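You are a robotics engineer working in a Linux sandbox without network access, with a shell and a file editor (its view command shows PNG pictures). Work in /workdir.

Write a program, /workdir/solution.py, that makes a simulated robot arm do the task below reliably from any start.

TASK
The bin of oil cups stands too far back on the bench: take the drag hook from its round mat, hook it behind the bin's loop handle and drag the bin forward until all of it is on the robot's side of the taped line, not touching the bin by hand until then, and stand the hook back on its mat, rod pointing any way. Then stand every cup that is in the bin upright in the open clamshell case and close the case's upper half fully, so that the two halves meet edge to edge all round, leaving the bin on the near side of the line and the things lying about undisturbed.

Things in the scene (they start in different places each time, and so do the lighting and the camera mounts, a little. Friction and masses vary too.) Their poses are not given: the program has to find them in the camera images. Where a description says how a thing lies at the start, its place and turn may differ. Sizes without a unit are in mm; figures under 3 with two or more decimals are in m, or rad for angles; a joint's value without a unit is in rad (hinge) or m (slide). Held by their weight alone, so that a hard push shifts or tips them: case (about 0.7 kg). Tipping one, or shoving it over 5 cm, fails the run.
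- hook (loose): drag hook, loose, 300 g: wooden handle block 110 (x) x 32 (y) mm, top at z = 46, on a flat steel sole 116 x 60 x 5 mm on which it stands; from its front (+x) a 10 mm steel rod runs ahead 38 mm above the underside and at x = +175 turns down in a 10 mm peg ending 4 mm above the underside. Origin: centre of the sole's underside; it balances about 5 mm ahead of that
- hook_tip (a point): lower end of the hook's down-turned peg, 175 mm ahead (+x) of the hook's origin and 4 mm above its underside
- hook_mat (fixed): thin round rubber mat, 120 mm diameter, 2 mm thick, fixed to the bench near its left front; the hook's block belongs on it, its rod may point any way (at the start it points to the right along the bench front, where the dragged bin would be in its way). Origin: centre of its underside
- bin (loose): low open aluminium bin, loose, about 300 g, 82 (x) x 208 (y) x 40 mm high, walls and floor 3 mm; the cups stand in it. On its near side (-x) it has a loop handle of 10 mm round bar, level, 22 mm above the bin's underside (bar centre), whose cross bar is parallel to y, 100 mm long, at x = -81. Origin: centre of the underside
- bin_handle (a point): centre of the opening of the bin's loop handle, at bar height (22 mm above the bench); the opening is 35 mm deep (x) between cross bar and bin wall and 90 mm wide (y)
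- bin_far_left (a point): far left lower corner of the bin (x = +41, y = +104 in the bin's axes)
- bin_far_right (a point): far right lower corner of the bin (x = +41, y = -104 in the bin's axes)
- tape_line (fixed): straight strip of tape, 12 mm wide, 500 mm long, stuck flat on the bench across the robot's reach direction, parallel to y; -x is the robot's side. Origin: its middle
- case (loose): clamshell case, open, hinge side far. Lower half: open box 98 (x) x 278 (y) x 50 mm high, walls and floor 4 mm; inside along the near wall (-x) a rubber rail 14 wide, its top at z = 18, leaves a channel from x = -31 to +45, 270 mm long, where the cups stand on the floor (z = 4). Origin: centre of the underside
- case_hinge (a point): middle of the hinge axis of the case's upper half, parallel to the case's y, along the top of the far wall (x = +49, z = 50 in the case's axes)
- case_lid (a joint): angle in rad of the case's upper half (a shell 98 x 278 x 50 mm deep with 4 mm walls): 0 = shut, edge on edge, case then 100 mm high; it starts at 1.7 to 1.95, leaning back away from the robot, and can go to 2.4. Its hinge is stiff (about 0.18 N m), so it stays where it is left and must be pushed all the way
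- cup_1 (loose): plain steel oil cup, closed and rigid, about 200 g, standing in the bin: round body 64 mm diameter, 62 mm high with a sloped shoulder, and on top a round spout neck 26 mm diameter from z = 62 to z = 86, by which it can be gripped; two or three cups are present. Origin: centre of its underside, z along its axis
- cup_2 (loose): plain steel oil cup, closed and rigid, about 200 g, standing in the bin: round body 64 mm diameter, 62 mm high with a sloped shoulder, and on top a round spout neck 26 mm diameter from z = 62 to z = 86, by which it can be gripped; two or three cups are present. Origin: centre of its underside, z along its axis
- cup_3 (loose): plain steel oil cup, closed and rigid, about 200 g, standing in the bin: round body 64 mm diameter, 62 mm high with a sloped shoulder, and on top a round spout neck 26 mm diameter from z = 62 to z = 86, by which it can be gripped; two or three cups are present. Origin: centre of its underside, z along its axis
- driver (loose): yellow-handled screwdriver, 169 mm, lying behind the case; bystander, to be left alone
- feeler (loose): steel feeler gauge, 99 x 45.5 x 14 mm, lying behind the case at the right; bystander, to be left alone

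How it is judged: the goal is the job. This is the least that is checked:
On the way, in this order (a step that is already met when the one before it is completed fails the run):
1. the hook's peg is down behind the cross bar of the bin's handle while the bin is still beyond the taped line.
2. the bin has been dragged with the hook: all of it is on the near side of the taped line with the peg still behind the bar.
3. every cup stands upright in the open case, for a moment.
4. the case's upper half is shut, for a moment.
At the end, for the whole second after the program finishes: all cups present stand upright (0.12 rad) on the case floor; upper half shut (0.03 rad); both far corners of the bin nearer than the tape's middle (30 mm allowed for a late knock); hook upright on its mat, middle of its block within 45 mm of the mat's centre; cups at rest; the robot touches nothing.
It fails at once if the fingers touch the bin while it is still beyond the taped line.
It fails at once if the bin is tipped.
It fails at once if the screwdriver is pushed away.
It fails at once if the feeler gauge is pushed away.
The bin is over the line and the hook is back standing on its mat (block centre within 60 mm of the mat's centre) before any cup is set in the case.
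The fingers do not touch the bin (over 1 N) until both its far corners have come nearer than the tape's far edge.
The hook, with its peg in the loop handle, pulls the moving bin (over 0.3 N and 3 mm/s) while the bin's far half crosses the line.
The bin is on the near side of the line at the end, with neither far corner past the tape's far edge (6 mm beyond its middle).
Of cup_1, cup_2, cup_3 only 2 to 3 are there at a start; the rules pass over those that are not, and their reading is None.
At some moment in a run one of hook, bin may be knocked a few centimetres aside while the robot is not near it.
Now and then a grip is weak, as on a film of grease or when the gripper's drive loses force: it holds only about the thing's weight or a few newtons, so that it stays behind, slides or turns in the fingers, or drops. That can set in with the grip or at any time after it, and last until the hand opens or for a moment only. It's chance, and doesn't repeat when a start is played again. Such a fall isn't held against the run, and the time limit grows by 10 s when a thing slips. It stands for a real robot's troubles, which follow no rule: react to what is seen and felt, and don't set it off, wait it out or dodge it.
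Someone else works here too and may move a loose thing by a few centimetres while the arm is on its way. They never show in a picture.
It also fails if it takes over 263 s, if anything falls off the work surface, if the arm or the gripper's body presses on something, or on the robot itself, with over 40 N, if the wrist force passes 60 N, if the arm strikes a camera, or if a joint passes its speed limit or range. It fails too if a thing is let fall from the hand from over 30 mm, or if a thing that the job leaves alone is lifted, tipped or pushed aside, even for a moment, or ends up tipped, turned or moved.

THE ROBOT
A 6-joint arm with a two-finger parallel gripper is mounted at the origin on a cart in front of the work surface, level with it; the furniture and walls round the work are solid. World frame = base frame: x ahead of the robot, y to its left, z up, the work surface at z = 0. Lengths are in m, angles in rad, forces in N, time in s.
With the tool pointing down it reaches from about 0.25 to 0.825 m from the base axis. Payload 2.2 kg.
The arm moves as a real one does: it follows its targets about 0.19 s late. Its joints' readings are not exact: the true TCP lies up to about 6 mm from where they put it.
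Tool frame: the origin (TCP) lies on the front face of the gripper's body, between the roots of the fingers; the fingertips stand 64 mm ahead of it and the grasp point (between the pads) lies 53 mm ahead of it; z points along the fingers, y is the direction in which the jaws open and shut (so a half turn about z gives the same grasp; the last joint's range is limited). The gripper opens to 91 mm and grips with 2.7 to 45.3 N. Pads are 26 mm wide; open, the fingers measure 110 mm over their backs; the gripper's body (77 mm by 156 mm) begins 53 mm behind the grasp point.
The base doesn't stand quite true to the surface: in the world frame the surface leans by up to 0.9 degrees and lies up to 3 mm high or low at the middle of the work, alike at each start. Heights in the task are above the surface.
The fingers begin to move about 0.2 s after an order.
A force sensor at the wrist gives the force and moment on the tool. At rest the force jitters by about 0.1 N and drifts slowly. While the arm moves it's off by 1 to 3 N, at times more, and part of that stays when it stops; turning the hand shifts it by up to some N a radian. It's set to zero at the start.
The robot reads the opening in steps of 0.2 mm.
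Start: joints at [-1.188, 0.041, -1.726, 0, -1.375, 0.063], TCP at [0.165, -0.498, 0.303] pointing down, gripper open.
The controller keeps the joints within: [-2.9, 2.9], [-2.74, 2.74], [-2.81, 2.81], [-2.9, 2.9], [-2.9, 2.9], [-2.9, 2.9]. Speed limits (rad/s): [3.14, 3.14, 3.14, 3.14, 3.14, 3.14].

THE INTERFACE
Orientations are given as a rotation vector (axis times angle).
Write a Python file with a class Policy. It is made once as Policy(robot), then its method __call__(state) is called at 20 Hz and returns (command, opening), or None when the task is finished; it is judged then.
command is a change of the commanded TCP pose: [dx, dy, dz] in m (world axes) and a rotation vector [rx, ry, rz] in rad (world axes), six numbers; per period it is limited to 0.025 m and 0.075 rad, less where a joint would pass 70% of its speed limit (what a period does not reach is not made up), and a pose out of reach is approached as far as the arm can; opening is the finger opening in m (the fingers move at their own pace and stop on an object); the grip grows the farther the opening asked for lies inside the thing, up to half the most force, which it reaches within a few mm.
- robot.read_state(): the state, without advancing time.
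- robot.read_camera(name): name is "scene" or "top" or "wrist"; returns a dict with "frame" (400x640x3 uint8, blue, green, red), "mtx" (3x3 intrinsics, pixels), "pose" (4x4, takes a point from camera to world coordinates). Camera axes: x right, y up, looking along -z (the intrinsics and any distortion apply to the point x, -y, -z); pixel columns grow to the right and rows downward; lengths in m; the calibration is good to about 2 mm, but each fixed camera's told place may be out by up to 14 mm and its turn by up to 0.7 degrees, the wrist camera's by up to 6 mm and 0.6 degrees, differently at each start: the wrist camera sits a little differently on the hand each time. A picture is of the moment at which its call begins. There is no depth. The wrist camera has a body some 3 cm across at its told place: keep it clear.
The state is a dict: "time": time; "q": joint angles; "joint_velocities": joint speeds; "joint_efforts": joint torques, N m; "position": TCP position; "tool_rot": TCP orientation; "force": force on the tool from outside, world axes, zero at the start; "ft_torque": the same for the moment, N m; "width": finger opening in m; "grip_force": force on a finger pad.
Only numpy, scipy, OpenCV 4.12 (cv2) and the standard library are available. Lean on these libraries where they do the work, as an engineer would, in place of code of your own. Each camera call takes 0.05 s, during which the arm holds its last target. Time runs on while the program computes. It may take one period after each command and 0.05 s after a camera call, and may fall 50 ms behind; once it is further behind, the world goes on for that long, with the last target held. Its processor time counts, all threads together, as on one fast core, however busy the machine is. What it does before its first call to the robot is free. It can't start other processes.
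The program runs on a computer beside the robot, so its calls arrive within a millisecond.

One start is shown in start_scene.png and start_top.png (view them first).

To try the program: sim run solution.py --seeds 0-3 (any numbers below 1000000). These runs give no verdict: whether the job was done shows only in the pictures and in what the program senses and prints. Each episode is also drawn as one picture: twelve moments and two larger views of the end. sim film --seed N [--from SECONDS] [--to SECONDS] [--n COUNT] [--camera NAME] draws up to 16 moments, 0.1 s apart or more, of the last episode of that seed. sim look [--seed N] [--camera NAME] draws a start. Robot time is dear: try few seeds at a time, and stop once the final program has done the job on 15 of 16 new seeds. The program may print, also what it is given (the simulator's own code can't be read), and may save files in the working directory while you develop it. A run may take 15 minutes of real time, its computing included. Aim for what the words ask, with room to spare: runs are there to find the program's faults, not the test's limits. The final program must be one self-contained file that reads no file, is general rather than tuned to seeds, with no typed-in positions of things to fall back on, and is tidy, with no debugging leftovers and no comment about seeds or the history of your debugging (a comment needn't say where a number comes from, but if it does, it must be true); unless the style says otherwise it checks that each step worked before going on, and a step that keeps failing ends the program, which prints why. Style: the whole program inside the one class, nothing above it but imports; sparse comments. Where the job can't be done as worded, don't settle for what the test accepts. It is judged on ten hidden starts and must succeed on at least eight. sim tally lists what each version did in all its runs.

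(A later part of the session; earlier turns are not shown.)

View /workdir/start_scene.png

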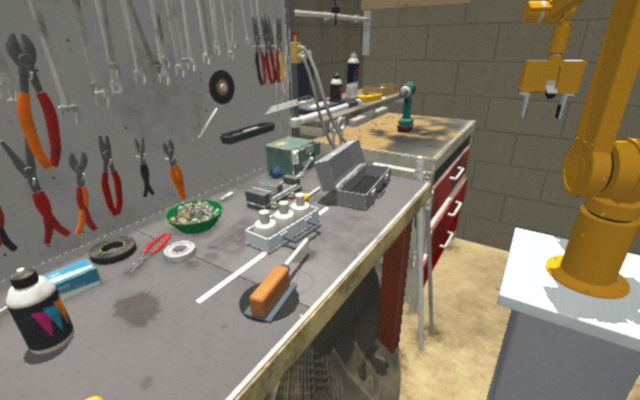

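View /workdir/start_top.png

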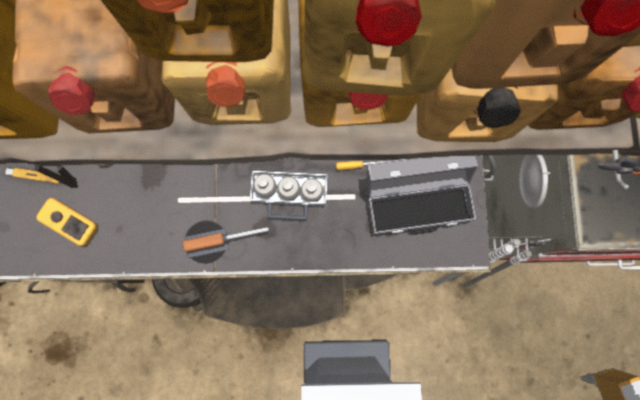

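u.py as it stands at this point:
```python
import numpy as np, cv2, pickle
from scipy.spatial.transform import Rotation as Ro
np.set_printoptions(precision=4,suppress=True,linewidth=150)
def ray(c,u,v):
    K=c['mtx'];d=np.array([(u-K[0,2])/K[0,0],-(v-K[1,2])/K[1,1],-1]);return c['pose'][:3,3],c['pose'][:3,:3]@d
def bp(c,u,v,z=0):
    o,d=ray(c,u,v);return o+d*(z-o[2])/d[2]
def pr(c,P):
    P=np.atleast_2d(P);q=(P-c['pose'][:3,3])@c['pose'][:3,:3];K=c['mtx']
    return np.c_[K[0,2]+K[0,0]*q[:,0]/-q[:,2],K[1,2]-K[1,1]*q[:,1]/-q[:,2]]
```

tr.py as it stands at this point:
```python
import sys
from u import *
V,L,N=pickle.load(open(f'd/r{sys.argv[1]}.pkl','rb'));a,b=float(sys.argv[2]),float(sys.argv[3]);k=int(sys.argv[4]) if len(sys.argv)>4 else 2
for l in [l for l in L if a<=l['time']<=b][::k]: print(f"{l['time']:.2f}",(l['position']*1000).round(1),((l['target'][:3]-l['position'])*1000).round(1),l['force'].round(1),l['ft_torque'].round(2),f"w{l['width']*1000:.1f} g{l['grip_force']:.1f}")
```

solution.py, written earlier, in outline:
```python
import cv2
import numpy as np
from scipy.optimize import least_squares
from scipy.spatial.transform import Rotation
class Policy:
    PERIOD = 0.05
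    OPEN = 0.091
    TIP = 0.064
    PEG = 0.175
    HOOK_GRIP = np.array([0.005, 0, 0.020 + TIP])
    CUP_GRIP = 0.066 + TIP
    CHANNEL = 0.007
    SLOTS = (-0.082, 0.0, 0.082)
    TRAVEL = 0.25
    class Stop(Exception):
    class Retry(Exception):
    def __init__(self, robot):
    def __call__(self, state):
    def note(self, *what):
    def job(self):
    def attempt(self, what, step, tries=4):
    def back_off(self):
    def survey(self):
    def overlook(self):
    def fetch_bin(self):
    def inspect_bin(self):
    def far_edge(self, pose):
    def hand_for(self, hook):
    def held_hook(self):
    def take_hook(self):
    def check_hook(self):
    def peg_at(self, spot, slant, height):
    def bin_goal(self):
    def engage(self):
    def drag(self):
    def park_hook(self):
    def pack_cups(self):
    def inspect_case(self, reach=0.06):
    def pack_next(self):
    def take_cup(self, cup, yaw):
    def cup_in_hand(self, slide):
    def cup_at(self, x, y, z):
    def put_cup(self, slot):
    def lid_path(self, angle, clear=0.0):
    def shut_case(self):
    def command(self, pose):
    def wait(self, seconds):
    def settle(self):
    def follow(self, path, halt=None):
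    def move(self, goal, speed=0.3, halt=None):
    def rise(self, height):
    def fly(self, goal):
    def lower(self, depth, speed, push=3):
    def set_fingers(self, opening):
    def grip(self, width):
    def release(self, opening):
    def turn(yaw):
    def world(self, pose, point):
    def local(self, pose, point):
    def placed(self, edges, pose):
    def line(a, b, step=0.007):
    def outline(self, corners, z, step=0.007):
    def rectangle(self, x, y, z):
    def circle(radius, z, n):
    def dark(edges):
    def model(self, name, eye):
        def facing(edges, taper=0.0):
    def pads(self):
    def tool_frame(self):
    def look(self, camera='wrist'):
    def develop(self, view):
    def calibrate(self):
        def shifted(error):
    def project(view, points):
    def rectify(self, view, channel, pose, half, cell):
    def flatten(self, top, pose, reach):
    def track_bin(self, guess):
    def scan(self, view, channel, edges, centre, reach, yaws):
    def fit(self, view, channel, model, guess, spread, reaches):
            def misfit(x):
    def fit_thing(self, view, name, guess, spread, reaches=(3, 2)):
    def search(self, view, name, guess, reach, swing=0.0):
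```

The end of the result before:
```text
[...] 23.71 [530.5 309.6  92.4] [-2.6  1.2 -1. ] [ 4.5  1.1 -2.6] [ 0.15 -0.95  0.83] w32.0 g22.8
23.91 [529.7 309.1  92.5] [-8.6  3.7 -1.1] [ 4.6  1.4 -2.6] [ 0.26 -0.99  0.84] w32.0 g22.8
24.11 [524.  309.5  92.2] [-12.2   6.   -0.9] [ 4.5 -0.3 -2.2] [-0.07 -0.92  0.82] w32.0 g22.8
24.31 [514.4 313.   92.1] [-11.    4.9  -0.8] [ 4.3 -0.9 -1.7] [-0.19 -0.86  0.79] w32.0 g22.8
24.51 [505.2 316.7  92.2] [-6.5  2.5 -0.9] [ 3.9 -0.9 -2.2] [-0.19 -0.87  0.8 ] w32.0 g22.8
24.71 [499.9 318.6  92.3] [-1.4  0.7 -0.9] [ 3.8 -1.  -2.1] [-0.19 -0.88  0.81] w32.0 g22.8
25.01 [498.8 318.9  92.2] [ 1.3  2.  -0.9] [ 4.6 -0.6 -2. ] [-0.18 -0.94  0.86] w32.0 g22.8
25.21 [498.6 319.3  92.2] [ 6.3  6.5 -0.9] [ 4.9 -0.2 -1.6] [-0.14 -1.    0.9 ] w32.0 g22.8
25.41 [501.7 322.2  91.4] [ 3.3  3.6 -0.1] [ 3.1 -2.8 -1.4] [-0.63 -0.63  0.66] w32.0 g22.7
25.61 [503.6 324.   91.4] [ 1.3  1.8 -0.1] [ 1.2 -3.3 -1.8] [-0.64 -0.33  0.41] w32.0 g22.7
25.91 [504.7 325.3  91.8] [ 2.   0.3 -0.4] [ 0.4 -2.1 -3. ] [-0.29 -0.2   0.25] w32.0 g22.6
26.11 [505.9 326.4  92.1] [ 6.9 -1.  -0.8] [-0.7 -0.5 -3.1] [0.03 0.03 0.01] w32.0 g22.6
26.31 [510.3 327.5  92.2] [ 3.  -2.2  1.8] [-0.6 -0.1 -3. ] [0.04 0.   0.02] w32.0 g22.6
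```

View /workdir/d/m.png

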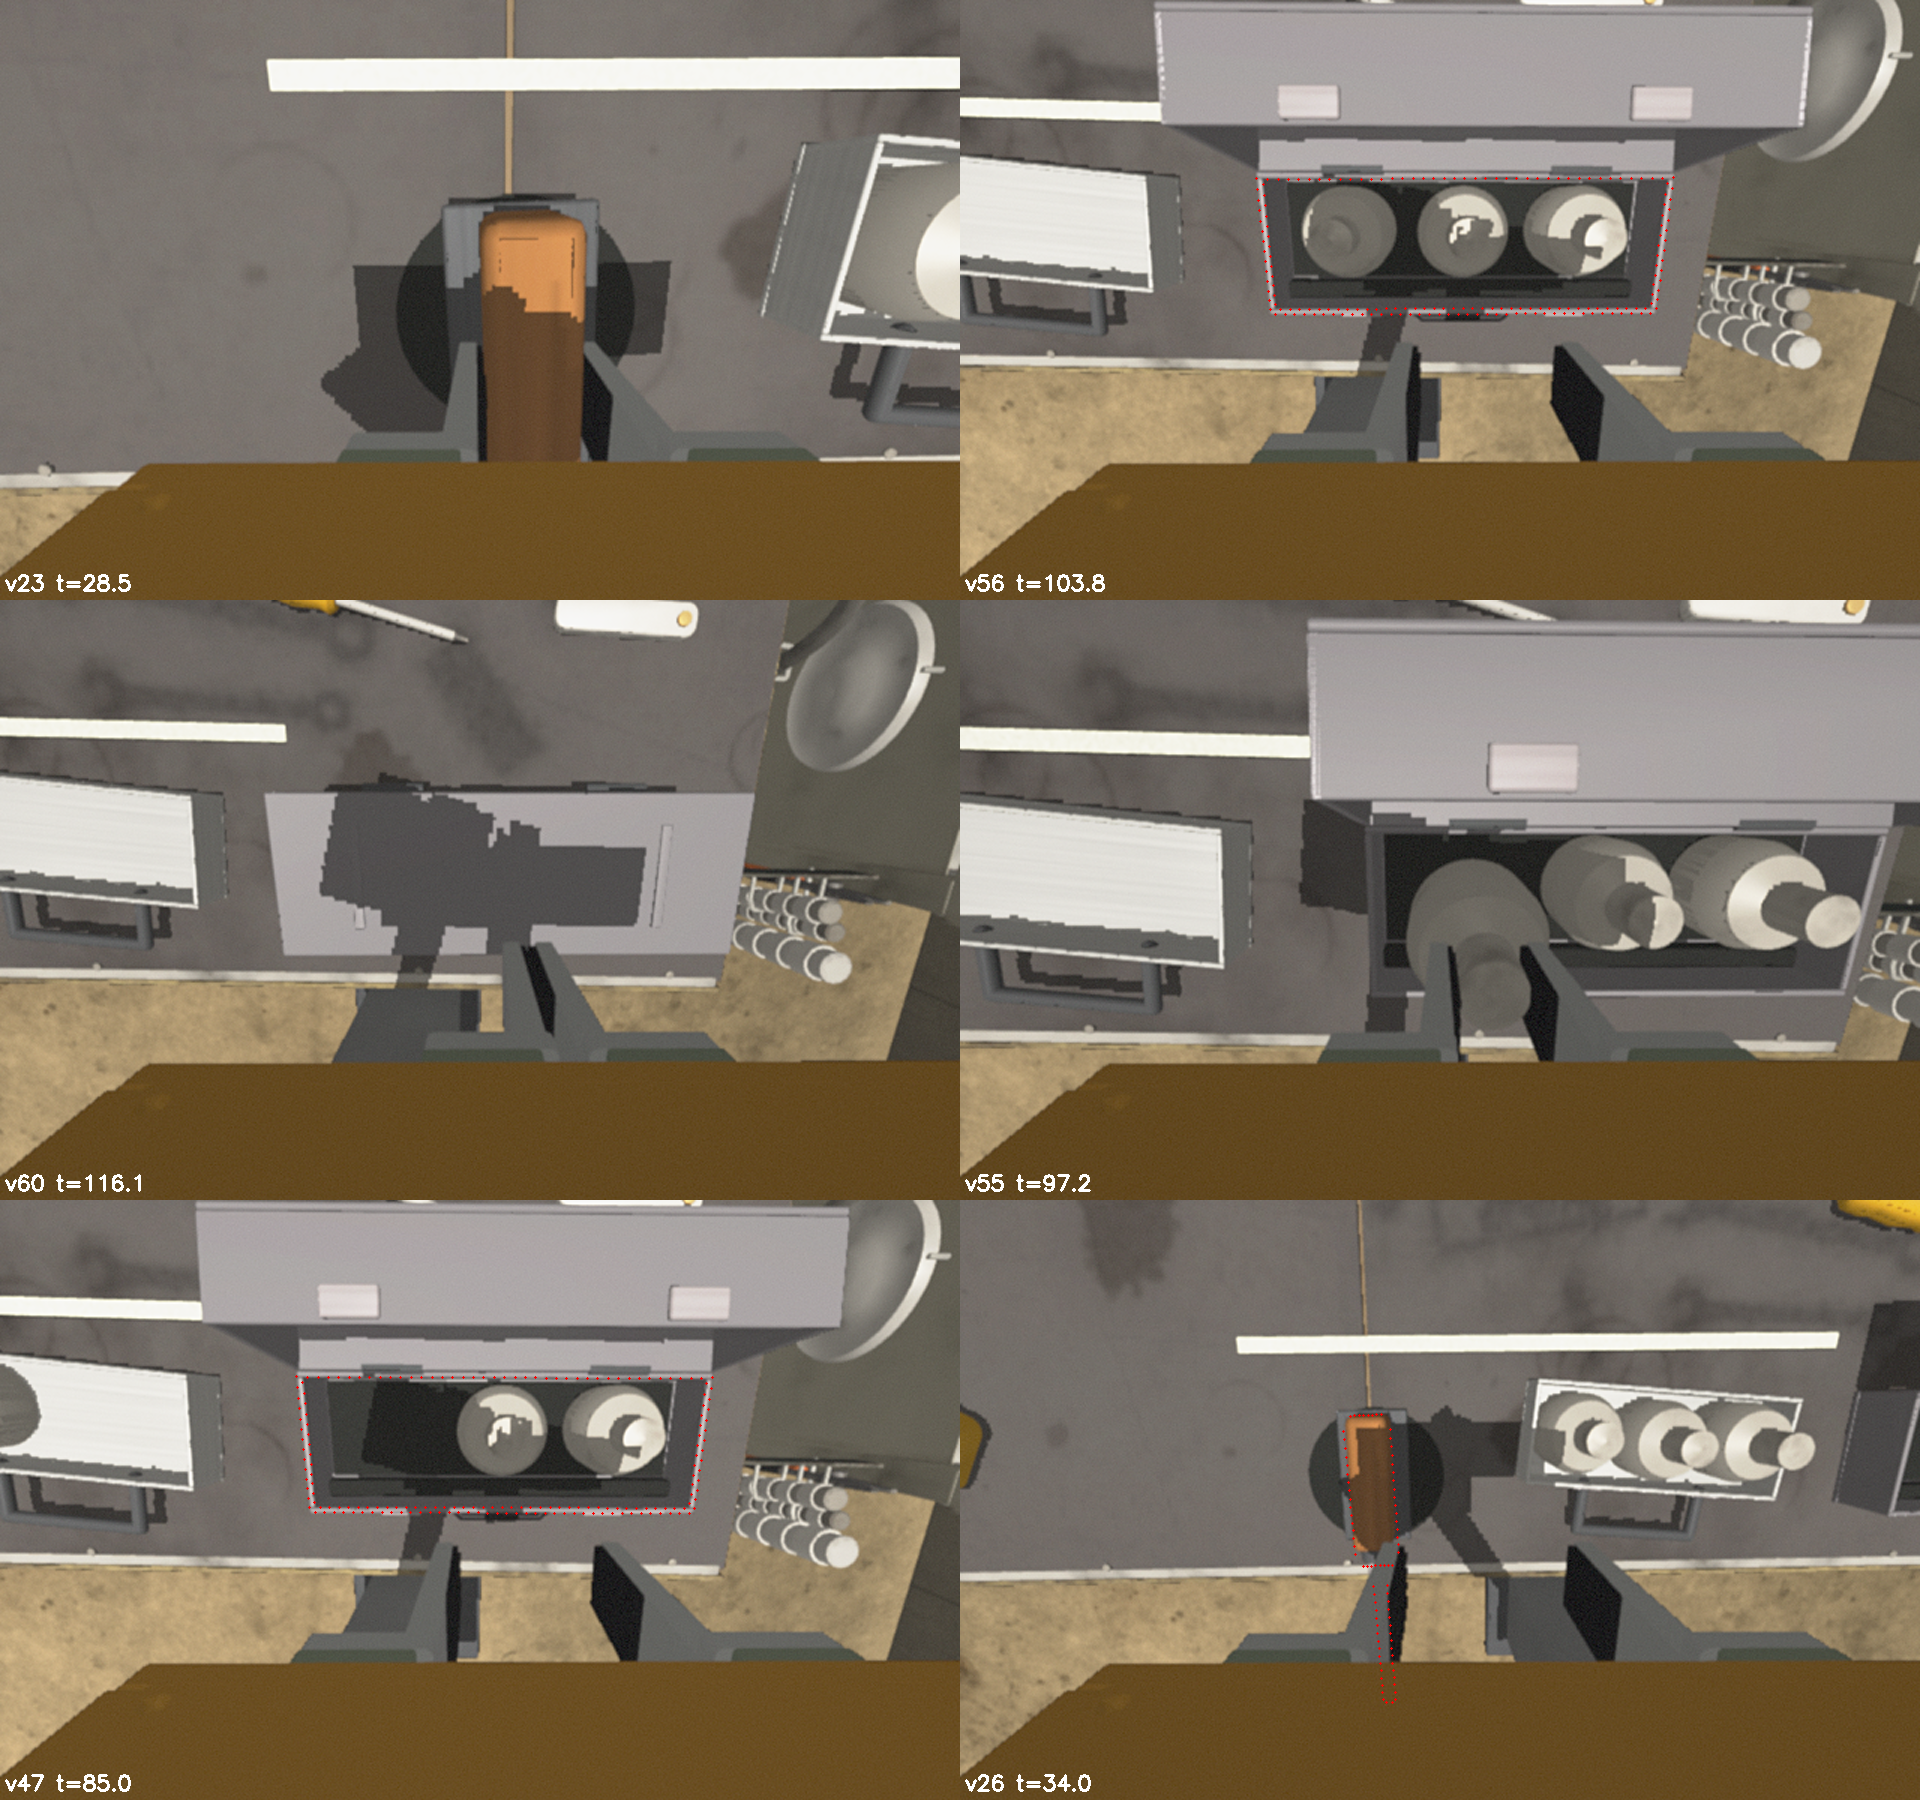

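```bash
cd /workdir; cat > pk.py <<'E'
import sys
from u import *
for s in sys.argv[1:]:
    V,L,N=pickle.load(open(f'd/r{s}.pkl','rb'));F=np.array([np.linalg.norm(l['force']) for l in L]);T=np.array([l['time'] for l in L]);o=[]
    for _ in range(6):
        i=F.argmax();o.append(f'{T[i]:.1f}s:{F[i]:.0f}');F[abs(T-T[i])<3]=0
    print(s,o)
E
python3 pk.py 3 7; python3 tr.py 3 29.8 31 1; python3 tr.py 3 114.6 115.2 1; python3 - <<'E'
from u import *
from solution import Policy
R=[]
for k in range(20):
    D=pickle.load(open(f'd/p{k}.pkl','rb'))
    class Rb:
        def read_camera(s,n): return D[n]
    P=Policy(Rb());P.state=D['st'];P.target=np.zeros(4);P.note=lambda *a:R.append(np.r_[a[1]*1000,a[2]])
    list(P.calibrate())
R=np.array(R);print(R.round(1),R.mean(0),R.std(0),R[:,4].min())
E
```

```text
3 ['44.6s:30', '115.1s:14', '31.0s:11', '82.2s:8', '19.8s:7', '23.9s:7']
7 ['85.2s:15', '31.8s:9', '14.5s:7', '20.3s:7', '51.5s:6', '71.3s:6']
29.82 [534.5 397.1 108.4] [-0.3 -0.1 -5.8] [-0.1  0.3 -3. ] [ 0.03 -0.    0.  ] w32.4 g22.1
29.87 [534.5 397.  107.3] [-0.2  0.  -5.7] [-0.1  0.1 -2.8] [0.03 0.   0.  ] w32.4 g22.1
29.92 [534.4 397.  106.2] [-0.2  0.  -5.6] [ 0.2 -0.  -2.7] [ 0.03 -0.   -0.  ] w32.4 g22.1
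29.97 [534.4 396.9 105.2] [-0.1  0.1 -5.6] [-0.1 -0.1 -2.4] [ 0.03 -0.01 -0.  ] w32.4 g22.1
30.02 [534.3 396.9 104.2] [-0.1  0.1 -5.5] [-0.2  0.  -2.6] [ 0.03 -0.01  0.  ] w32.4 g22.1
30.07 [534.3 396.9 103.1] [-0.1  0.1 -5.5] [-0.3 -0.  -2.7] [ 0.02 -0.    0.  ] w32.4 g22.1
30.12 [534.3 396.8 102.1] [-0.   0.2 -5.4] [ 0.   0.1 -2.7] [ 0.02 -0.01 -0.  ] w32.4 g22.1
30.17 [534.3 396.8 101.1] [-0.   0.2 -5.4] [-0.  -0.  -2.6] [ 0.03 -0.   -0.  ] w32.4 g22.1
30.22 [534.3 396.8 100.1] [-0.   0.2 -5.4] [-0.3 -0.  -2.8] [ 0.03 -0.   -0.  ] w32.4 g22.1
30.27 [534.2 396.8  99.1] [-0.   0.2 -5.4] [-0.3  0.  -2.9] [ 0.03 -0.   -0.  ] w32.4 g22.1
30.32 [534.2 396.8  98.1] [ 0.   0.2 -5.4] [-0.3 -0.4 -2.9] [ 0.03 -0.01  0.01] w32.4 g22.1
30.37 [534.3 396.8  97.1] [-0.   0.2 -5.4] [-0.2 -0.1 -3. ] [ 0.03 -0.   -0.  ] w32.4 g22.1
30.42 [534.2 396.8  96.1] [ 0.   0.2 -5.4] [-0.1 -0.3 -3.1] [ 0.03  0.   -0.  ] w32.4 g22.1
30.47 [534.2 396.8  95.1] [-0.   0.2 -5.4] [-0.2 -0.4 -3. ] [ 0.03 -0.    0.  ] w32.4 g22.1
30.52 [534.2 396.8  94.2] [ 0.   0.2 -5.4] [-0.3  0.1 -3.2] [ 0.03 -0.01 -0.01] w32.4 g22.1
30.57 [534.2 396.8  93.1] [ 0.   0.2 -5.3] [-0.2 -0.1 -3. ] [ 0.04  0.   -0.01] w32.4 g22.1
30.62 [534.2 396.8  92.2] [ 0.   0.2 -5.4] [-0.3 -0.2 -3. ] [ 0.03 -0.01  0.  ] w32.4 g22.1
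30.67 [534.3 396.8  91.2] [-0.   0.2 -5.4] [-0.1 -0.  -2.8] [ 0.03 -0.    0.  ] w32.4 g22.1
30.72 [534.3 396.8  90.3] [-0.1  0.2 -5.4] [ 0.2 -0.3 -1.3] [-0.05 -0.05  0.01] w32.4 g22.1
30.77 [534.3 396.7  89.6] [0. 0. 0.] [-1.  -2.2  0.7] [-0.3   0.29  0.12] w32.2 g22.3
30.82 [534.3 396.7  89.5] [ 0.  -0.   0.1] [-4.7 -2.6  9.5] [-0.17  0.87  0.17] w32.2 g22.5
30.87 [534.3 396.7  89.5] [-0.   0.   0.1] [-4.7 -3.   9.8] [-0.27  0.84  0.17] w32.2 g22.5
30.92 [534.2 396.7  89.5] [ 0.  -0.   0.1] [-4.5 -3.   9.8] [-0.28  0.82  0.18] w32.2 g22.5
30.97 [534.3 396.7  89.5] [ 0.  -0.   0.1] [-4.5 -3.   9.9] [-0.28  0.83  0.17] w32.2 g22.5
114.63 [ 549.6 -162.7  165.2] [-0.1  0.3 -3.3] [-1.6  0.5  2.2] [0.01 0.36 0.02] w0.4 g1.1
114.68 [ 549.5 -162.7  164.5] [-0.   0.4 -3.1] [-2.1  0.1  2.5] [0.01 0.36 0.02] w0.4 g1.2
114.73 [ 549.5 -162.7  164. ] [-0.   0.3 -2.9] [-2.   0.1  2.4] [0.02 0.38 0.01] w0.4 g1.2
114.78 [ 549.5 -162.7  163.6] [ 0.   0.3 -2.9] [-2.7  0.5  6.4] [0.12 0.53 0.02] w0.4 g3.4
114.83 [ 549.5 -162.7  163.5] [ 0.   0.3 -3.2] [-3.4  0.6  8.5] [0.15 0.67 0.02] w0.4 g4.1
114.88 [ 549.5 -162.7  163.5] [ 0.   0.3 -3.6] [-3.8  0.6  9.1] [0.18 0.7  0.03] w0.4 g4.5
114.93 [ 549.5 -162.7  163.5] [0. 0. 0.] [-4.6  1.1 11.4] [0.26 0.92 0.03] w0.4 g5.6
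114.98 [ 549.5 -162.7  163.5] [ 0.  -0.   1.2] [-5.6  1.3 13. ] [0.32 1.08 0.04] w0.4 g6.4
115.03 [ 549.5 -162.7  163.5] [-0.   0.   4.7] [-5.6  1.3 13.2] [0.32 1.09 0.04] w0.4 g6.5
115.08 [ 549.5 -162.7  163.5] [ 0.  -0.  10.1] [-5.6  1.4 13.2] [0.32 1.08 0.04] w0.4 g6.5
115.13 [ 549.5 -162.7  163.5] [ 0.   0.  16.9] [-5.5  1.6 13. ] [0.32 1.08 0.03] w0.4 g6.4
115.18 [ 549.5 -162.7  163.6] [ 0.   0.  24.9] [-3.6  0.7 10.1] [0.18 0.67 0.02] w0.4 g5.0
[[ 2.5 -0.6  1.5  2.9  1. ]
 [ 1.3  5.1  1.1  0.2  1. ]
 [ 3.6 -0.  -0.2 -3.8  1. ]
 [-1.   0.8  2.5 -0.6  1. ]
 [-2.1  1.2 -4.3  3.2  1. ]
 [-4.9 -0.7 -2.  -4.4  1. ]
 [-0.5 -0.6  4.4  2.3  1. ]
 [-0.5  3.   1.8  4.2  1. ]
 [ 0.6  2.6  1.8 -6.3  1. ]
 [-0.8 -1.3  2.   0.7  1. ]
 [ 2.6  4.9 -2.9  2.2  1. ]
 [ 3.9 -0.6 -1.2 -0.9  1. ]
 [-2.6  1.2  3.8 -4.3  1. ]
 [-0.5 -2.   3.3 -1.   1. ]
 [ 1.7 -0.5  1.1 -2.4  1. ]
 [-1.8  6.3  3.9 -2.5  1. ]
 [ 2.1  1.7  3.6 -5.4  0.9]
 [-4.1  1.6  4.4 -6.2  1. ]
 [ 2.7 -0.2  4.3 -5.8  1. ]
 [ 0.6  3.6  0.3 -8.   1. ]] [ 0.1404  1.2696  1.4608 -1.8074  0.9744] [2.3956 2.2468 2.4679 3.5637 0.0176] 0.926829268292683
```

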